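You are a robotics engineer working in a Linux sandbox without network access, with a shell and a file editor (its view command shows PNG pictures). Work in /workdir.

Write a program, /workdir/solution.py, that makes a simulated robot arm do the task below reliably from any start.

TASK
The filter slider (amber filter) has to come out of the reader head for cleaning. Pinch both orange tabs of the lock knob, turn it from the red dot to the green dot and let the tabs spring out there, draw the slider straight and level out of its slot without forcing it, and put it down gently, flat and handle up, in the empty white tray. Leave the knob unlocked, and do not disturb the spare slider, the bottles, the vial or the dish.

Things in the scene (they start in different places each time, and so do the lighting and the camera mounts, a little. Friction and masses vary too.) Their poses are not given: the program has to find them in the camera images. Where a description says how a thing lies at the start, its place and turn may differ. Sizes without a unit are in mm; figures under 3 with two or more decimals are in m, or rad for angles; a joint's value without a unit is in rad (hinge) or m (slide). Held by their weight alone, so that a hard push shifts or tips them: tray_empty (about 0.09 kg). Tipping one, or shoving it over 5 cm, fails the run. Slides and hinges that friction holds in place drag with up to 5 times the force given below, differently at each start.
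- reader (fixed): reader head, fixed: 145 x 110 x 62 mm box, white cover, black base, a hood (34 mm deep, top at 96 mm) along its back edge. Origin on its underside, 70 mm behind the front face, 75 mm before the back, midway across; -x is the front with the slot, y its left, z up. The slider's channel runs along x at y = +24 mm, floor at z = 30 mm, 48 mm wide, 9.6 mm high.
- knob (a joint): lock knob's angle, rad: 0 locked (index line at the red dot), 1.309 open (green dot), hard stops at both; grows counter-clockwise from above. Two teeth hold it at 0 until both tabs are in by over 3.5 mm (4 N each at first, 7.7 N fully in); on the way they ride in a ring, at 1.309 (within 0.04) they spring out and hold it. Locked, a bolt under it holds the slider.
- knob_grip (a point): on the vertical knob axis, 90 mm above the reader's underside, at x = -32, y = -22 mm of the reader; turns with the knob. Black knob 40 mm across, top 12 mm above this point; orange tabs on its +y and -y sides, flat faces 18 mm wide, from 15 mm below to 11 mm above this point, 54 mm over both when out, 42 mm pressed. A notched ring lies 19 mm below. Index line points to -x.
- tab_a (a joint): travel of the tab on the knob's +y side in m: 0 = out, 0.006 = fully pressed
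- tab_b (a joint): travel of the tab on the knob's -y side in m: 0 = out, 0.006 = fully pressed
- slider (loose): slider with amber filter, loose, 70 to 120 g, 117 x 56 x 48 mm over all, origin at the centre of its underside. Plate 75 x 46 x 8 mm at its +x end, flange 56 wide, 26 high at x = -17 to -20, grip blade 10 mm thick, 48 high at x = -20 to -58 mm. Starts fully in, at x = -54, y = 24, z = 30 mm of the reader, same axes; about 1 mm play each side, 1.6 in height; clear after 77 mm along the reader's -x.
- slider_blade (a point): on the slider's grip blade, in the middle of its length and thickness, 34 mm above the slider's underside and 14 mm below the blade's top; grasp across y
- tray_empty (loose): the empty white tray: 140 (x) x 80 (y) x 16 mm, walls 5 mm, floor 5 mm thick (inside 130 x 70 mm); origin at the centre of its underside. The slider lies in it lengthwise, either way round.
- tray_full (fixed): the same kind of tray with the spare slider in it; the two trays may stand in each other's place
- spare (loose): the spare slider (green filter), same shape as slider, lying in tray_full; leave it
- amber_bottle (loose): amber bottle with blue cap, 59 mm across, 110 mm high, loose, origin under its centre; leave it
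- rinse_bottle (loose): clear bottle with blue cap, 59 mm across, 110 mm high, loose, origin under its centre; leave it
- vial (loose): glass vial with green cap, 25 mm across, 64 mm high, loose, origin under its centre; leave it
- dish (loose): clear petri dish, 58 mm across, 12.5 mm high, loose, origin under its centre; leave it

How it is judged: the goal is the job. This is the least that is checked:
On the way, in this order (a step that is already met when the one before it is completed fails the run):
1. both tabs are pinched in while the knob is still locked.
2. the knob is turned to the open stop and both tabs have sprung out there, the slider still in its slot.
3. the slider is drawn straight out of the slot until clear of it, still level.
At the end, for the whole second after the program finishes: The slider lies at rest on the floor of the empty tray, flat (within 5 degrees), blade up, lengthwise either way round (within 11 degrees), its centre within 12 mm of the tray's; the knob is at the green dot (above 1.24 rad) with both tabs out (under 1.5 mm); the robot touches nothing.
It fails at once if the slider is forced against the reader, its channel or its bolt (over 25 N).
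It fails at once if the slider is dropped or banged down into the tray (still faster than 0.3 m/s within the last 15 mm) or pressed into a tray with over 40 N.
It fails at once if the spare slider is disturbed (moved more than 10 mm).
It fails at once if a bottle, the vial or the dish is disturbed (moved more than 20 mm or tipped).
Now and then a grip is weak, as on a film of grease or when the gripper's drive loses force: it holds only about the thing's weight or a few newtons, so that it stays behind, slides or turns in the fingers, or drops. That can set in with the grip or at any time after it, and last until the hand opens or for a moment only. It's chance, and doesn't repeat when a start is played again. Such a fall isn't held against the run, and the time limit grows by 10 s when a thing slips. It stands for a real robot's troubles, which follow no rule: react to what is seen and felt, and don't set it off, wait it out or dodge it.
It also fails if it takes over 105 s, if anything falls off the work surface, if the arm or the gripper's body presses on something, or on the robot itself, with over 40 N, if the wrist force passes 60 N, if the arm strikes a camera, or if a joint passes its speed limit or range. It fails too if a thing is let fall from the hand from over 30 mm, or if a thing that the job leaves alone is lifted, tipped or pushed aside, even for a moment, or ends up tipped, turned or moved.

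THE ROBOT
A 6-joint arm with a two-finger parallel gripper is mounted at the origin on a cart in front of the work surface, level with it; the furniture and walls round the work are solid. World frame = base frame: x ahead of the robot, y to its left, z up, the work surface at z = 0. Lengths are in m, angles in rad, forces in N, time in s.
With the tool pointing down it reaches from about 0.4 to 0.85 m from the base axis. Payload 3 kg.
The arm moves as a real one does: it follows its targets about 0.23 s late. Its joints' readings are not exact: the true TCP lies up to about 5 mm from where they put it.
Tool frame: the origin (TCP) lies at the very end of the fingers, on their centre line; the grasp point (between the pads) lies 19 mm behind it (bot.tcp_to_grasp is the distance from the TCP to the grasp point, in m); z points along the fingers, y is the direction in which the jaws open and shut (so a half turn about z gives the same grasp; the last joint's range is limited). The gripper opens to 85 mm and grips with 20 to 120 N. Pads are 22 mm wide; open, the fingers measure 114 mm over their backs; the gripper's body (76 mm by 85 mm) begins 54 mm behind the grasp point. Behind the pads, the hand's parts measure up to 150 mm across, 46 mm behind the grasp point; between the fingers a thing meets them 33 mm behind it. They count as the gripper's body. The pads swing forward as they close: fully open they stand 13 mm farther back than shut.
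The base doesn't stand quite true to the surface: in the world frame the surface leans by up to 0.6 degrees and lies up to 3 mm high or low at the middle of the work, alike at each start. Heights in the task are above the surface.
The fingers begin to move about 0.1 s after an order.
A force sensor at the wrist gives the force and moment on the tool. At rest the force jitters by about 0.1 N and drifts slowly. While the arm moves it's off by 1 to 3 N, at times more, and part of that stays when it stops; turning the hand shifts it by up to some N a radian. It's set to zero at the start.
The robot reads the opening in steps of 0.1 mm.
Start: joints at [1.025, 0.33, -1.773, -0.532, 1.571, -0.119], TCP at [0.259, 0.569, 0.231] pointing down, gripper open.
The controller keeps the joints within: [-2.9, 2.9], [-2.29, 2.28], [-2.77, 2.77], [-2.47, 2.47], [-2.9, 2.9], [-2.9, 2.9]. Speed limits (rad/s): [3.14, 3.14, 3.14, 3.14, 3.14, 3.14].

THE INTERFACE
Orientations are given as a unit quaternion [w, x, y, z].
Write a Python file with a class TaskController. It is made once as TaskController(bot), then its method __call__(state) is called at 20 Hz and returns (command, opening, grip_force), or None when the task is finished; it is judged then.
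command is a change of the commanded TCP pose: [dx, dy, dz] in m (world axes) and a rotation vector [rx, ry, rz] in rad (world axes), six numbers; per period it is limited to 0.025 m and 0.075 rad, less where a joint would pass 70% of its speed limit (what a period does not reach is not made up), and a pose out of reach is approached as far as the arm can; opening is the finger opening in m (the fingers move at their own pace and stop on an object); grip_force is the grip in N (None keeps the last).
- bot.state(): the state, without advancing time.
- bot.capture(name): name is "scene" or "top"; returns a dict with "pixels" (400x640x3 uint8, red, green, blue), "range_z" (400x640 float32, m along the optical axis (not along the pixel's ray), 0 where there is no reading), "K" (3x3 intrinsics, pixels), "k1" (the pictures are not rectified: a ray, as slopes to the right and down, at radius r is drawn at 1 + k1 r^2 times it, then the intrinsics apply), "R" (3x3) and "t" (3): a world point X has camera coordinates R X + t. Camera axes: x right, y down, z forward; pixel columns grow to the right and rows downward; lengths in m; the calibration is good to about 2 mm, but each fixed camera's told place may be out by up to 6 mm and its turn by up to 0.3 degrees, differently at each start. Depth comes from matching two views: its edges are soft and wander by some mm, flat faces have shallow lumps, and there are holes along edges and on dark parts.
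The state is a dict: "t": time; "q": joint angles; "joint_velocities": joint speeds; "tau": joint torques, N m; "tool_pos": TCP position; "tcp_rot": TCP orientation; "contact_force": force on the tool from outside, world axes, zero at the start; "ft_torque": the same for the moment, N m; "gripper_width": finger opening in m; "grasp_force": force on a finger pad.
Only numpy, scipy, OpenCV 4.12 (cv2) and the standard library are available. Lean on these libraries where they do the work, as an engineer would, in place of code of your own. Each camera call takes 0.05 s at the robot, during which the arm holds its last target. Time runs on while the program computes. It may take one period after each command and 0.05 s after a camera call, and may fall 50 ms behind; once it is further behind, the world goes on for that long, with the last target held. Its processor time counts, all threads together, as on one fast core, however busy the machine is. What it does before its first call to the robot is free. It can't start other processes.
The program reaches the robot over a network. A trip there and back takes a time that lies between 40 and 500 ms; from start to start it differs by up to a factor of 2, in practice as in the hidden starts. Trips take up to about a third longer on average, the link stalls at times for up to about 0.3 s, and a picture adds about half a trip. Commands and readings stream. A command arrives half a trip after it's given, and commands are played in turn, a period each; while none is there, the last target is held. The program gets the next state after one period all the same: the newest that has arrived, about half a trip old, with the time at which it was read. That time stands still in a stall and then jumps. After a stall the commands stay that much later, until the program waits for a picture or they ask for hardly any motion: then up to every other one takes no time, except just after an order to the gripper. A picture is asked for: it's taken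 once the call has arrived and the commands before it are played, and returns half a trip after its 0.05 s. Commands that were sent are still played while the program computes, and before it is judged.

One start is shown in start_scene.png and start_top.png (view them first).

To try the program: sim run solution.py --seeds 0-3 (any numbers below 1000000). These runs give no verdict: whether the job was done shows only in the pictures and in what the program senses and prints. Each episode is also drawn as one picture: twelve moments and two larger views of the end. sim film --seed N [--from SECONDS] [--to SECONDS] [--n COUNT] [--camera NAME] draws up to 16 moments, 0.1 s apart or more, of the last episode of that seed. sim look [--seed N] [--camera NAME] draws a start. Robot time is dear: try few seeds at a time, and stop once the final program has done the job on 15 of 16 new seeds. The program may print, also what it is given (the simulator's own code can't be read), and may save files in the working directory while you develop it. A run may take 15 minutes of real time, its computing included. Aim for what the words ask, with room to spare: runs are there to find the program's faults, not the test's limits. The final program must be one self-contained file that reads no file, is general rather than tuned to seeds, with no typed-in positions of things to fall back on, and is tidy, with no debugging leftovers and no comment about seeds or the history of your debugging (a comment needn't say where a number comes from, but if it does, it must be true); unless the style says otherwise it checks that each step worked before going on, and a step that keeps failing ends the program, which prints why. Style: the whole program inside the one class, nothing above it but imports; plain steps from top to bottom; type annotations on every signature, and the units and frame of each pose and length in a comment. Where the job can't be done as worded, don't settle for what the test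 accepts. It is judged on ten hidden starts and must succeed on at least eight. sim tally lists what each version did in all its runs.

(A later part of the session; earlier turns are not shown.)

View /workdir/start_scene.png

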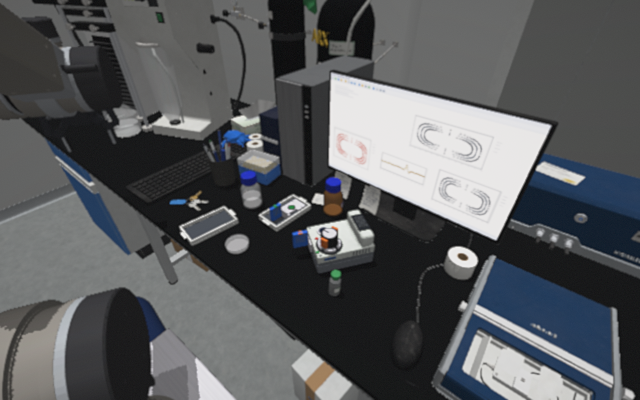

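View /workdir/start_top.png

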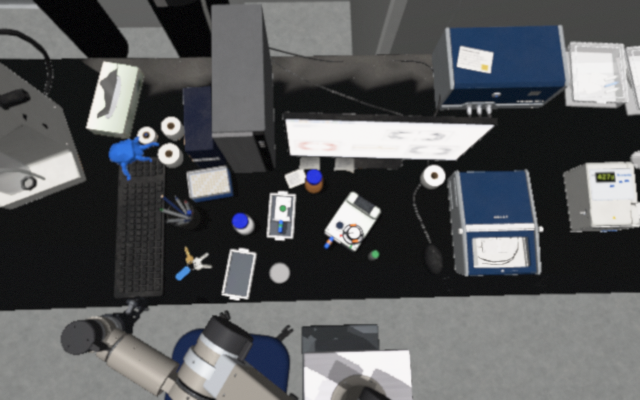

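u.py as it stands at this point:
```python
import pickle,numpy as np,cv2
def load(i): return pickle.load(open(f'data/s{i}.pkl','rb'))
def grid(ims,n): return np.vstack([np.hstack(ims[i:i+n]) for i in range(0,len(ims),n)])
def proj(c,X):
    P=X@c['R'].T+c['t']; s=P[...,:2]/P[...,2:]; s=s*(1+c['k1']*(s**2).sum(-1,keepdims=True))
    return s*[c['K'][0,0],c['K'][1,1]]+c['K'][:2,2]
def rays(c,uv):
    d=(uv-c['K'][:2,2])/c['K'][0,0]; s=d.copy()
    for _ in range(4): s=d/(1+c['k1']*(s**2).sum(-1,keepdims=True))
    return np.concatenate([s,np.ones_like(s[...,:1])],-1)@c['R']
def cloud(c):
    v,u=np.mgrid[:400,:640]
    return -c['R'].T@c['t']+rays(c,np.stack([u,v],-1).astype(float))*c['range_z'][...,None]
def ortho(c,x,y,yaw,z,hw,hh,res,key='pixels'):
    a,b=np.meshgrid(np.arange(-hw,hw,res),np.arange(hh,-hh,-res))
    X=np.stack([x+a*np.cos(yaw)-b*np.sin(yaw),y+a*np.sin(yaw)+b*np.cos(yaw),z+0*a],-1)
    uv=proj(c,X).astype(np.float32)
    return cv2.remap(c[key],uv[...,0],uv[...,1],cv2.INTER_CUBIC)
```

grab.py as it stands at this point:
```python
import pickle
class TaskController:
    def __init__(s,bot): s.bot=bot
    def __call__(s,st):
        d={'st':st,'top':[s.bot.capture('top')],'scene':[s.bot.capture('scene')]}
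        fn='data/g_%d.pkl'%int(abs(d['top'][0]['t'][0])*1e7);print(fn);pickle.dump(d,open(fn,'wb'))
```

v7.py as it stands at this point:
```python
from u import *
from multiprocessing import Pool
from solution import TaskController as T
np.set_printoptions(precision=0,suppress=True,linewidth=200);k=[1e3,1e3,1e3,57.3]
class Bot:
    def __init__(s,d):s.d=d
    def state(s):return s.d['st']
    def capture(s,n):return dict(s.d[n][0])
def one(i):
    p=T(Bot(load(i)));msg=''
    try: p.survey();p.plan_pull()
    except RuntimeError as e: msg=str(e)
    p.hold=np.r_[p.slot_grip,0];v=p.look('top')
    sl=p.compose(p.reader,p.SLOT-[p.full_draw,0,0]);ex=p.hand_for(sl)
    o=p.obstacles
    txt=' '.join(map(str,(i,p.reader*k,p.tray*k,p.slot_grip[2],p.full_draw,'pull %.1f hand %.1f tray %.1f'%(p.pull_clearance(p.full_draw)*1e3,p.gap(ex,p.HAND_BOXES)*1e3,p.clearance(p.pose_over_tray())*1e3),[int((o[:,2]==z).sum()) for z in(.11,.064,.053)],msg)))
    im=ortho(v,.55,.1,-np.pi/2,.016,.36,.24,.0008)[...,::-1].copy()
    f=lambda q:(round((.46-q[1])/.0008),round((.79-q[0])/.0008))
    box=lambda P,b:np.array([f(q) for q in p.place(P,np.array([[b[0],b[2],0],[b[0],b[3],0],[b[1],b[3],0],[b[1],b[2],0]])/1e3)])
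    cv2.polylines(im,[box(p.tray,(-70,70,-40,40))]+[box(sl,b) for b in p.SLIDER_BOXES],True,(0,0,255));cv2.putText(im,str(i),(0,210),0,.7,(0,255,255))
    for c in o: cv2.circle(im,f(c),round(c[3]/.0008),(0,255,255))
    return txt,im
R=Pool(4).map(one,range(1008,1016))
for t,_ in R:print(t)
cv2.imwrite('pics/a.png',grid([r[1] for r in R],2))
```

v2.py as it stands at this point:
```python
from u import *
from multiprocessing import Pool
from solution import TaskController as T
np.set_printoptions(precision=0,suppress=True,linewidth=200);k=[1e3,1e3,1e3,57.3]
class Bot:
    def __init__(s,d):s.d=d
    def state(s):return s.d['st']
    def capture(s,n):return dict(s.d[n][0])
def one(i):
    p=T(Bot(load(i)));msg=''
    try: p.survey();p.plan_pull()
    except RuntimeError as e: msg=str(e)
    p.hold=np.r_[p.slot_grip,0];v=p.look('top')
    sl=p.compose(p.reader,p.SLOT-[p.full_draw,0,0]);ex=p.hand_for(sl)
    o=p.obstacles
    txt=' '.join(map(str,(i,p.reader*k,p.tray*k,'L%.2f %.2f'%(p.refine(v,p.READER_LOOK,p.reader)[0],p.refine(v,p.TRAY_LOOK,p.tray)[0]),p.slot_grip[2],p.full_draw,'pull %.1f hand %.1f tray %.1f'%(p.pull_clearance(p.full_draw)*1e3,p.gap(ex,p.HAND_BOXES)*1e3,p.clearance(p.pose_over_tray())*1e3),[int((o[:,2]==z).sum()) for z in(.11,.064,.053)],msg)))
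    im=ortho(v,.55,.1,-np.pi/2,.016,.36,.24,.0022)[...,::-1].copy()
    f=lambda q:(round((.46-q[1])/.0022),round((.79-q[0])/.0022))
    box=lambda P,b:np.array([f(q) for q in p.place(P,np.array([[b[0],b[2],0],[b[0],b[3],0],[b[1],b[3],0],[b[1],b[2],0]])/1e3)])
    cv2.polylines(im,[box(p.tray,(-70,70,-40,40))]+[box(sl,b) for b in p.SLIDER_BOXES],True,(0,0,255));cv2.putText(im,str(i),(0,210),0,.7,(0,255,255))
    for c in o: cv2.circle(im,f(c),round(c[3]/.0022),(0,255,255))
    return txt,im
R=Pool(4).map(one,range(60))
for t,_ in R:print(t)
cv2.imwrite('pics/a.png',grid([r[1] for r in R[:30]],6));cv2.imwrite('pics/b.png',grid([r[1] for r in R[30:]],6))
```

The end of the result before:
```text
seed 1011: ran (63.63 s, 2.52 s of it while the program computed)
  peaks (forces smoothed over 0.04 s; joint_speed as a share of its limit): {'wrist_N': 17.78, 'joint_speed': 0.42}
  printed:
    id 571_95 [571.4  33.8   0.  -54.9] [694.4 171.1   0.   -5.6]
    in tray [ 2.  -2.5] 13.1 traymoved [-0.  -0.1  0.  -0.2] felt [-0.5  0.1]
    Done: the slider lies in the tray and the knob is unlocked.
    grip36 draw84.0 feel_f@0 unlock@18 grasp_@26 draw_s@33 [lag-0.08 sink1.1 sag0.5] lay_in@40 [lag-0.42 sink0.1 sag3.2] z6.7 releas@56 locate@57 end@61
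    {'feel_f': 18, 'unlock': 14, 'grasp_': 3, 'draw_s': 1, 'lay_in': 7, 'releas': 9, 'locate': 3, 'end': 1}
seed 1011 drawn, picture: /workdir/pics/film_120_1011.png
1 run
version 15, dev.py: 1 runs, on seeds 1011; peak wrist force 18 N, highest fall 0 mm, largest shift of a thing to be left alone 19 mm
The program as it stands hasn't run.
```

```bash
cd /workdir && python3 - <<'E'
from u import *
S=pickle.load(open('data/snap_571_95.pkl','rb'));s=S[-1];t=s['tray']
a=ortho(s['v'],t[0],t[1],t[3],.013,.12,.08,.0003)
cv2.imwrite('pics/a.png',a[...,::-1])
E
```

View /workdir/pics/a.png

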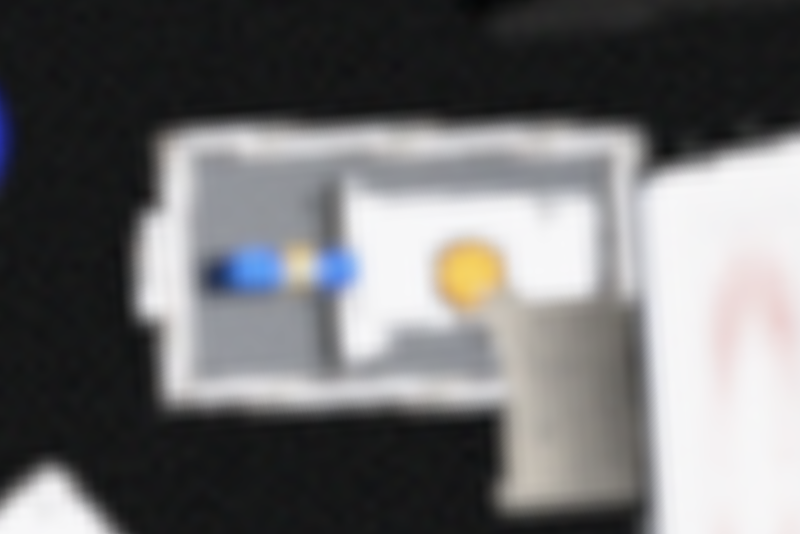

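```bash
cd /workdir && sim run solution.py --seeds 1016-1023 | grep -v "printed:"; sim tally | tail -1
```

```text
seed 1016: ran (66.74 s, 3.0 s of it while the program computed)
  peaks (forces smoothed over 0.04 s; joint_speed as a share of its limit): {'wrist_N': 12.25, 'joint_speed': 0.42}
    Done: the slider lies in the tray and the knob is unlocked.
seed 1017: ran (69.97 s, 2.92 s of it while the program computed)
  peaks (forces smoothed over 0.04 s; joint_speed as a share of its limit): {'wrist_N': 23.82, 'joint_speed': 0.42}
    Done: the slider lies in the tray and the knob is unlocked.
seed 1018: ran (62.47 s, 3.01 s of it while the program computed)
  peaks (forces smoothed over 0.04 s; joint_speed as a share of its limit): {'wrist_N': 19.53, 'joint_speed': 0.42}
    Done: the slider lies in the tray and the knob is unlocked.
seed 1019: ran (66.53 s, 2.73 s of it while the program computed)
  peaks (forces smoothed over 0.04 s; joint_speed as a share of its limit): {'wrist_N': 22.47, 'joint_speed': 0.42}
    The grip on the blade is weak; gripping again.
    Done: the slider lies in the tray and the knob is unlocked.
seed 1020: ran (68.45 s, 2.75 s of it while the program computed)
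  peaks (forces smoothed over 0.04 s; joint_speed as a share of its limit): {'wrist_N': 22.64, 'joint_speed': 0.41}
    The grip on the blade is weak; gripping again.
    Done: the slider lies in the tray and the knob is unlocked.
seed 1021: ran (4.27 s, 1.77 s of it while the program computed)
  peaks (forces smoothed over 0.04 s; joint_speed as a share of its limit): {'wrist_N': 0.02, 'joint_speed': 0.0}
    Stopped: something stands in the slider's way and would be pushed aside.
seed 1022: ran (65.8 s, 2.99 s of it while the program computed)
  peaks (forces smoothed over 0.04 s; joint_speed as a share of its limit): {'wrist_N': 16.99, 'joint_speed': 0.42}
    Done: the slider lies in the tray and the knob is unlocked.
seed 1023: ran (70.54 s, 3.11 s of it while the program computed)
  peaks (forces smoothed over 0.04 s; joint_speed as a share of its limit): {'wrist_N': 33.71, 'joint_speed': 0.42}
    Done: the slider lies in the tray and the knob is unlocked.
seed 1016 drawn, picture: /workdir/pics/film_128_1016.png
seed 1017 drawn, picture: /workdir/pics/film_128_1017.png
seed 1018 drawn, picture: /workdir/pics/film_128_1018.png
seed 1019 drawn, picture: /workdir/pics/film_128_1019.png
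seed 1020 drawn, picture: /workdir/pics/film_128_1020.png
seed 1022 drawn, picture: /workdir/pics/film_128_1022.png
seed 1023 drawn, picture: /workdir/pics/film_128_1023.png
8 run
version 16, solution.py as it stands: 8 runs, on seeds 1016-1023; peak wrist force 34 N, highest fall 0 mm, largest shift of a thing to be left alone 0 mm
```

```bash
cd /workdir && sim run grab.py --seeds 1021 > g.txt; python3 - <<'E'
import re,os
for m in re.finditer(r'seed (\d+): ran.*?(data/g_\d+.pkl)',open('g.txt').read(),re.S): os.rename(m[2],f'data/s{m[1]}.pkl')
E
sed -i 's/range(1008,1016))/[1021,49])/' v7.py; python3 v7.py
```

View /workdir/pics/a.png

```text
1021 [506.  39.   0. -54.] [594. 238.   0. -18.] 0.029 0.0785 pull -4.4 hand 2.1 tray 102.7 [2, 1, 359] something stands in the slider's way and would be pushed aside
49 [591.  22.   0. -38.] [629. 264.   0.   5.] 0.012 0.0785 pull -10.9 hand -9.1 tray 85.3 [2, 1, 461] something stands in the slider's way and would be pushed aside
```

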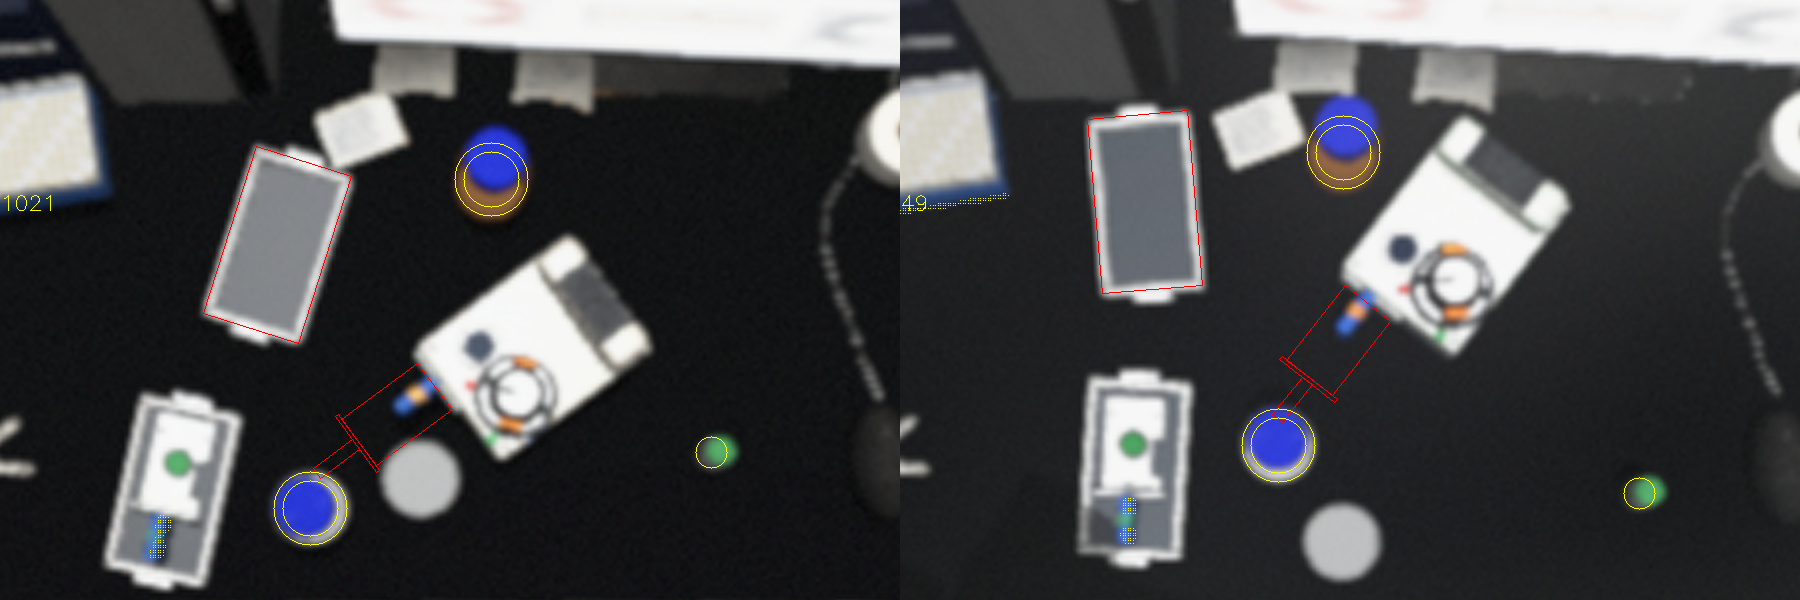

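```bash
cd /workdir && sim run solution.py --seeds 1024-1031 | grep -v "printed:"; sim tally | tail -1
```

```text
seed 1024: ran (75.48 s, 3.47 s of it while the program computed)
  peaks (forces smoothed over 0.04 s; joint_speed as a share of its limit): {'wrist_N': 23.14, 'joint_speed': 0.42}
    The grip went weak in the slot; gripping again.
    The slider has slid -3 mm in the fingers; allowing for that.
    Done: the slider lies in the tray and the knob is unlocked.
seed 1025: ran (4.82 s, 2.04 s of it while the program computed)
  peaks (forces smoothed over 0.04 s; joint_speed as a share of its limit): {'wrist_N': 0.02, 'joint_speed': 0.0}
    Stopped: something stands in the slider's way and would be pushed aside.
seed 1026: ran (62.58 s, 2.95 s of it while the program computed)
  peaks (forces smoothed over 0.04 s; joint_speed as a share of its limit): {'wrist_N': 16.96, 'joint_speed': 0.42}
    Done: the slider lies in the tray and the knob is unlocked.
seed 1027: ran (65.18 s, 3.26 s of it while the program computed)
  peaks (forces smoothed over 0.04 s; joint_speed as a share of its limit): {'wrist_N': 22.45, 'joint_speed': 0.42}
    Done: the slider lies in the tray and the knob is unlocked.
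seed 1028: ran (62.13 s, 2.62 s of it while the program computed)
  peaks (forces smoothed over 0.04 s; joint_speed as a share of its limit): {'wrist_N': 20.33, 'joint_speed': 0.42}
    Done: the slider lies in the tray and the knob is unlocked.
seed 1029: ran (63.28 s, 2.96 s of it while the program computed)
  peaks (forces smoothed over 0.04 s; joint_speed as a share of its limit): {'wrist_N': 17.62, 'joint_speed': 0.41}
    Done: the slider lies in the tray and the knob is unlocked.
seed 1030: ran (65.96 s, 3.08 s of it while the program computed)
  peaks (forces smoothed over 0.04 s; joint_speed as a share of its limit): {'wrist_N': 18.78, 'joint_speed': 0.42}
    Done: the slider lies in the tray and the knob is unlocked.
seed 1031: ran (64.2 s, 3.12 s of it while the program computed)
  peaks (forces smoothed over 0.04 s; joint_speed as a share of its limit): {'wrist_N': 22.17, 'joint_speed': 0.42}
    Done: the slider lies in the tray and the knob is unlocked.
seed 1024 drawn, picture: /workdir/pics/film_137_1024.png
seed 1026 drawn, picture: /workdir/pics/film_137_1026.png
seed 1027 drawn, picture: /workdir/pics/film_137_1027.png
seed 1028 drawn, picture: /workdir/pics/film_137_1028.png
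seed 1029 drawn, picture: /workdir/pics/film_137_1029.png
seed 1030 drawn, picture: /workdir/pics/film_137_1030.png
seed 1031 drawn, picture: /workdir/pics/film_137_1031.png
8 run
version 16, solution.py as it stands: 16 runs, on seeds 1016-1031; peak wrist force 34 N, highest fall 0 mm, largest shift of a thing to be left alone 0 mm
```

```bash
cd /workdir && sim run grab.py --seeds 1025 > g.txt; python3 - <<'E'
import re,os
for m in re.finditer(r'seed (\d+): ran.*?(data/g_\d+.pkl)',open('g.txt').read(),re.S): os.rename(m[2],f'data/s{m[1]}.pkl')
E
sed -i 's/\[1021,49\])/[1025,28,56,6])/' v7.py; python3 v7.py
```

View /workdir/pics/a.png

```text
1025 [554.  41.   0. -50.] [690. 139.   0.  14.] 0.0365 0.081 pull -15.4 hand -4.9 tray 108.6 [2, 1, 430] something stands in the slider's way and would be pushed aside
28 [547.  86.   0. -56.] [619. 300.   0.  13.] 0.012 0.084 pull -29.5 hand -29.5 tray 32.0 [2, 1, 390] something stands in the slider's way and would be pushed aside
56 [546.   3.   0. -35.] [526. 332.   0.   4.] 0.012 0.084 pull -29.5 hand -29.5 tray 56.1 [4, 1, 429] something stands in the slider's way and would be pushed aside
6 [ 501. -108.    0.  -45.] [449. 248.   0.  14.] 0.012 0.0785 pull 2.4 hand 6.4 tray 61.8 [2, 1, 369]
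```

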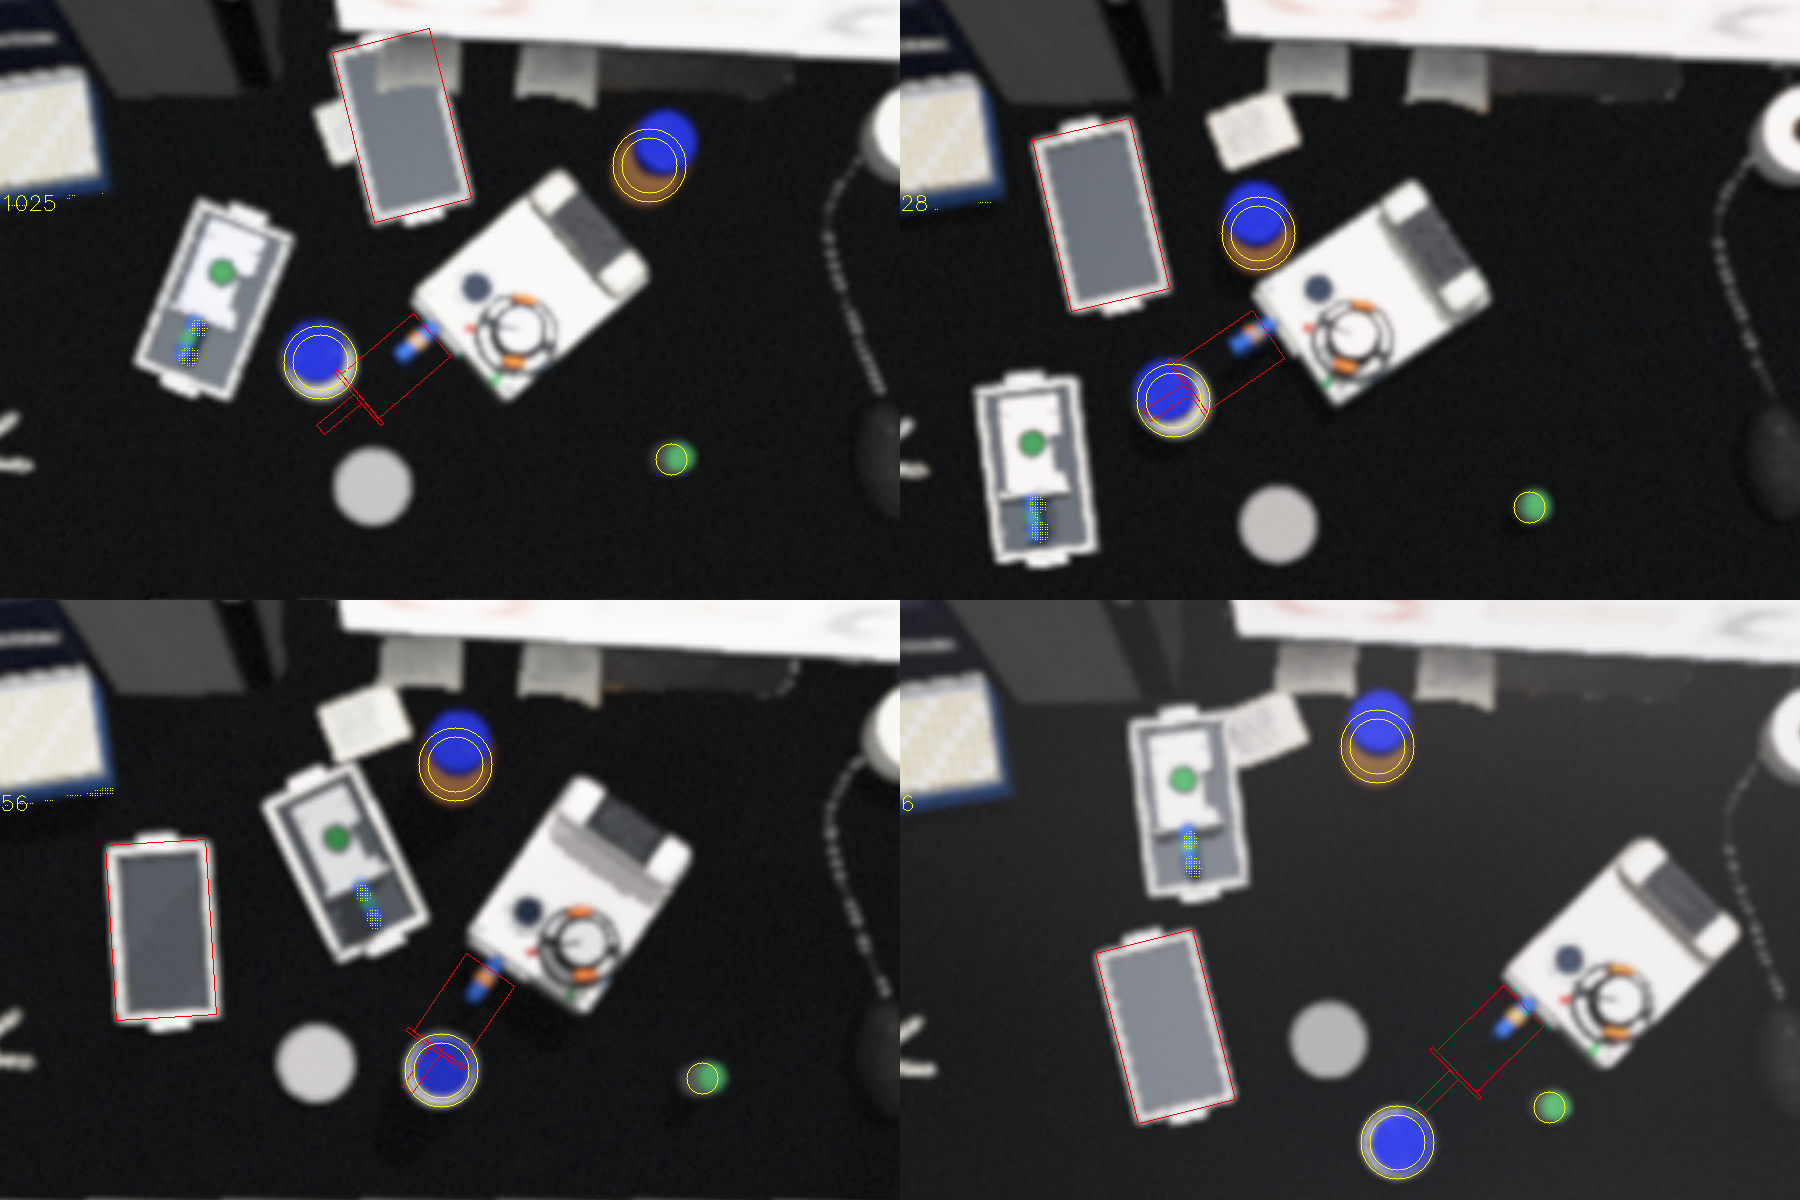

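```bash
cd /workdir && python3 - <<'E'
import cv2,glob,numpy as np
ims=[]
for f in sorted(glob.glob('pics/film_128_*.png')+glob.glob('pics/film_137_*.png')):
    im=cv2.imread(f);a=im[850:1010,190:450];b=im[860:1020,770:1030]
    t=cv2.resize(np.hstack([a,b]),None,fx=1.9,fy=1.9,interpolation=cv2.INTER_CUBIC);cv2.putText(t,f[-8:-4],(5,290),0,.8,(0,255,255),2);ims.append(t)
cv2.imwrite('pics/a.png',np.vstack([np.hstack(ims[i:i+2]) for i in range(0,14,2)]))
E
awk 'length>120' solution.py; grep -n -i "seed\|debug\|pickle\|open(" solution.py; sim tally | tail -2
```

View /workdir/pics/a.png

```text
version 15, dev.py: 1 runs, on seeds 1011; peak wrist force 18 N, highest fall 0 mm, largest shift of a thing to be left alone 19 mm
version 16, solution.py as it stands: 16 runs, on seeds 1016-1031; peak wrist force 34 N, highest fall 0 mm, largest shift of a thing to be left alone 0 mm
```

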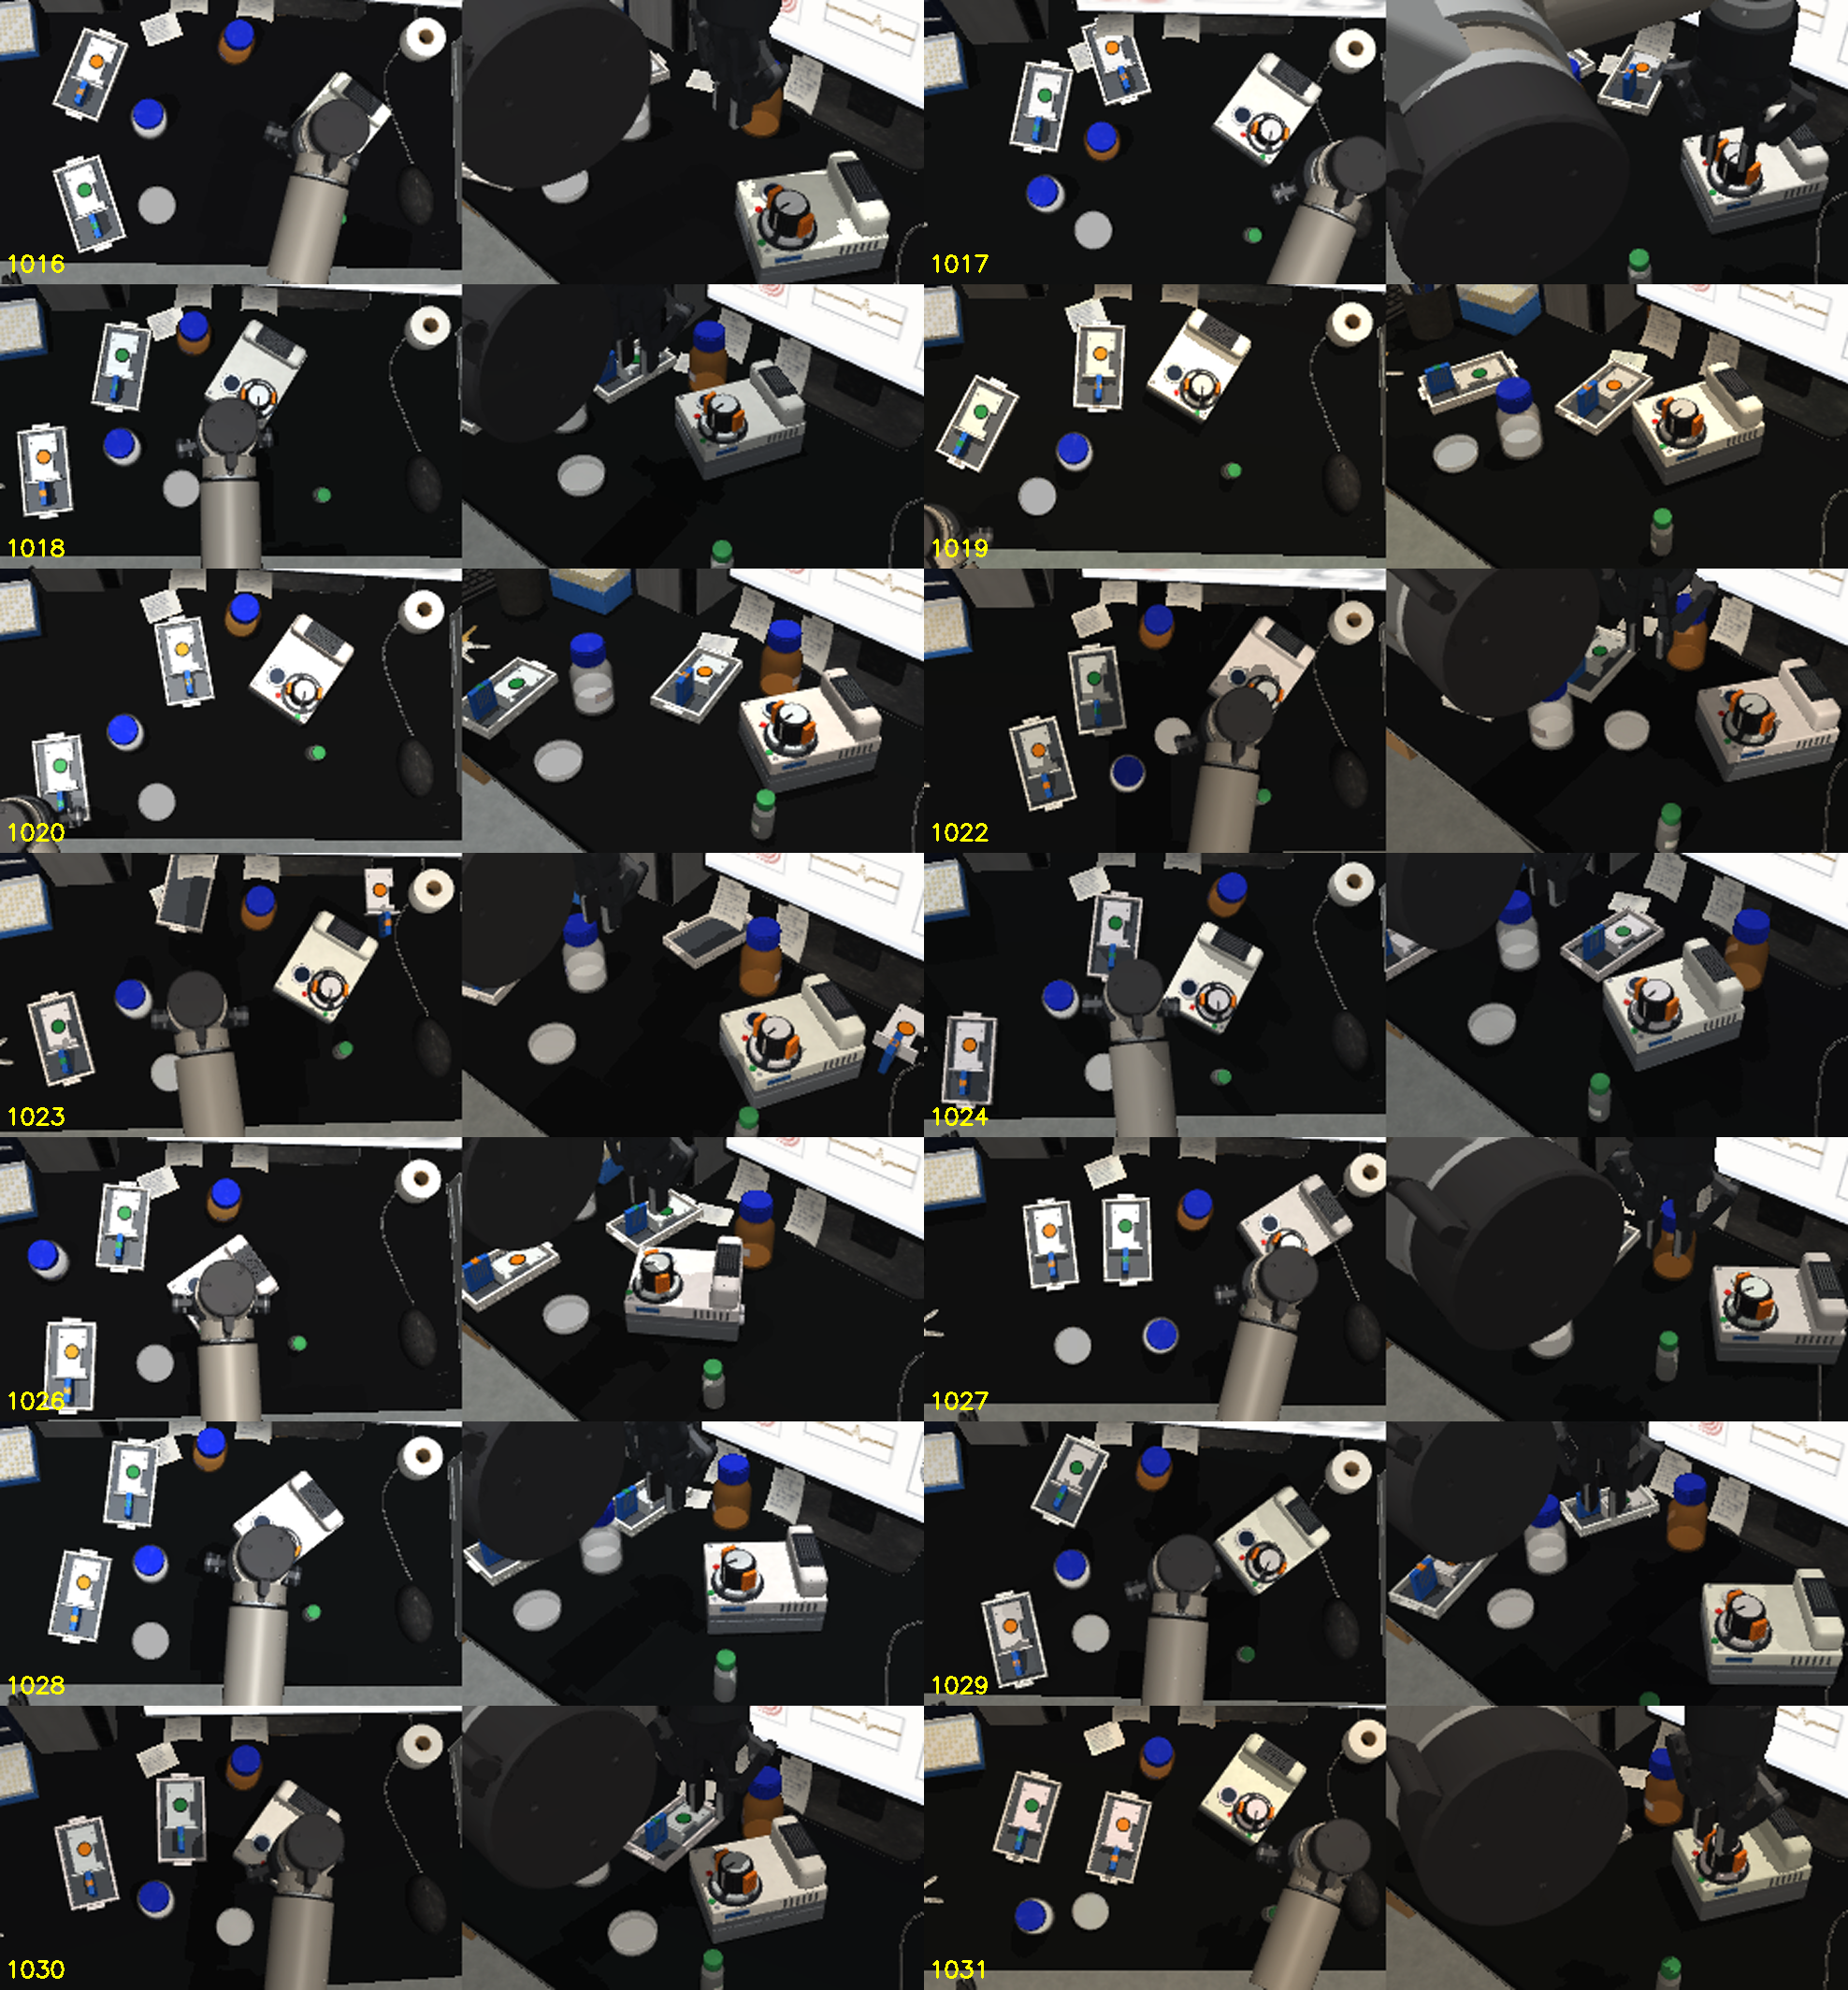

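```bash
cd /workdir && sim run grab.py --seeds 1017,1023 > g.txt; python3 - <<'E'
import re,os
for m in re.finditer(r'seed (\d+): ran.*?(data/g_\d+.pkl)',open('g.txt').read(),re.S): os.rename(m[2],f'data/s{m[1]}.pkl')
import cv2,glob,numpy as np
ims=[]
for f in sorted(glob.glob('pics/film_*_100?.png')+glob.glob('pics/film_*_101[0-5].png')):
    im=cv2.imread(f)
    if im.shape[:2]!=(1125,1200): continue
    t=cv2.resize(im[850:1010,190:450],None,fx=1.7,fy=1.7,interpolation=cv2.INTER_CUBIC);cv2.putText(t,f[10:-4],(5,260),0,.8,(0,255,255),2);ims.append(t)
while len(ims)%4: ims.append(ims[0]*0)
cv2.imwrite('pics/b.png',np.vstack([np.hstack(ims[i:i+4]) for i in range(0,len(ims),4)]))
E
sed -i 's/\[1025,28,56,6\])/[1023,1017])/' v7.py; python3 v7.py
```

View /workdir/pics/a.png

View /workdir/pics/b.png

```text
1023 [552. -77.   0. -34.] [ 667. -182.    0.   -0.] 0.012 0.084 pull 70.2 hand 111.4 tray 118.7 [2, 1, 528] 
1017 [ 582. -115.    0.  -38.] [682. 122.   0.  16.] 0.0365 0.084 pull 83.8 hand 110.7 tray 53.6 [2, 1, 350]
```

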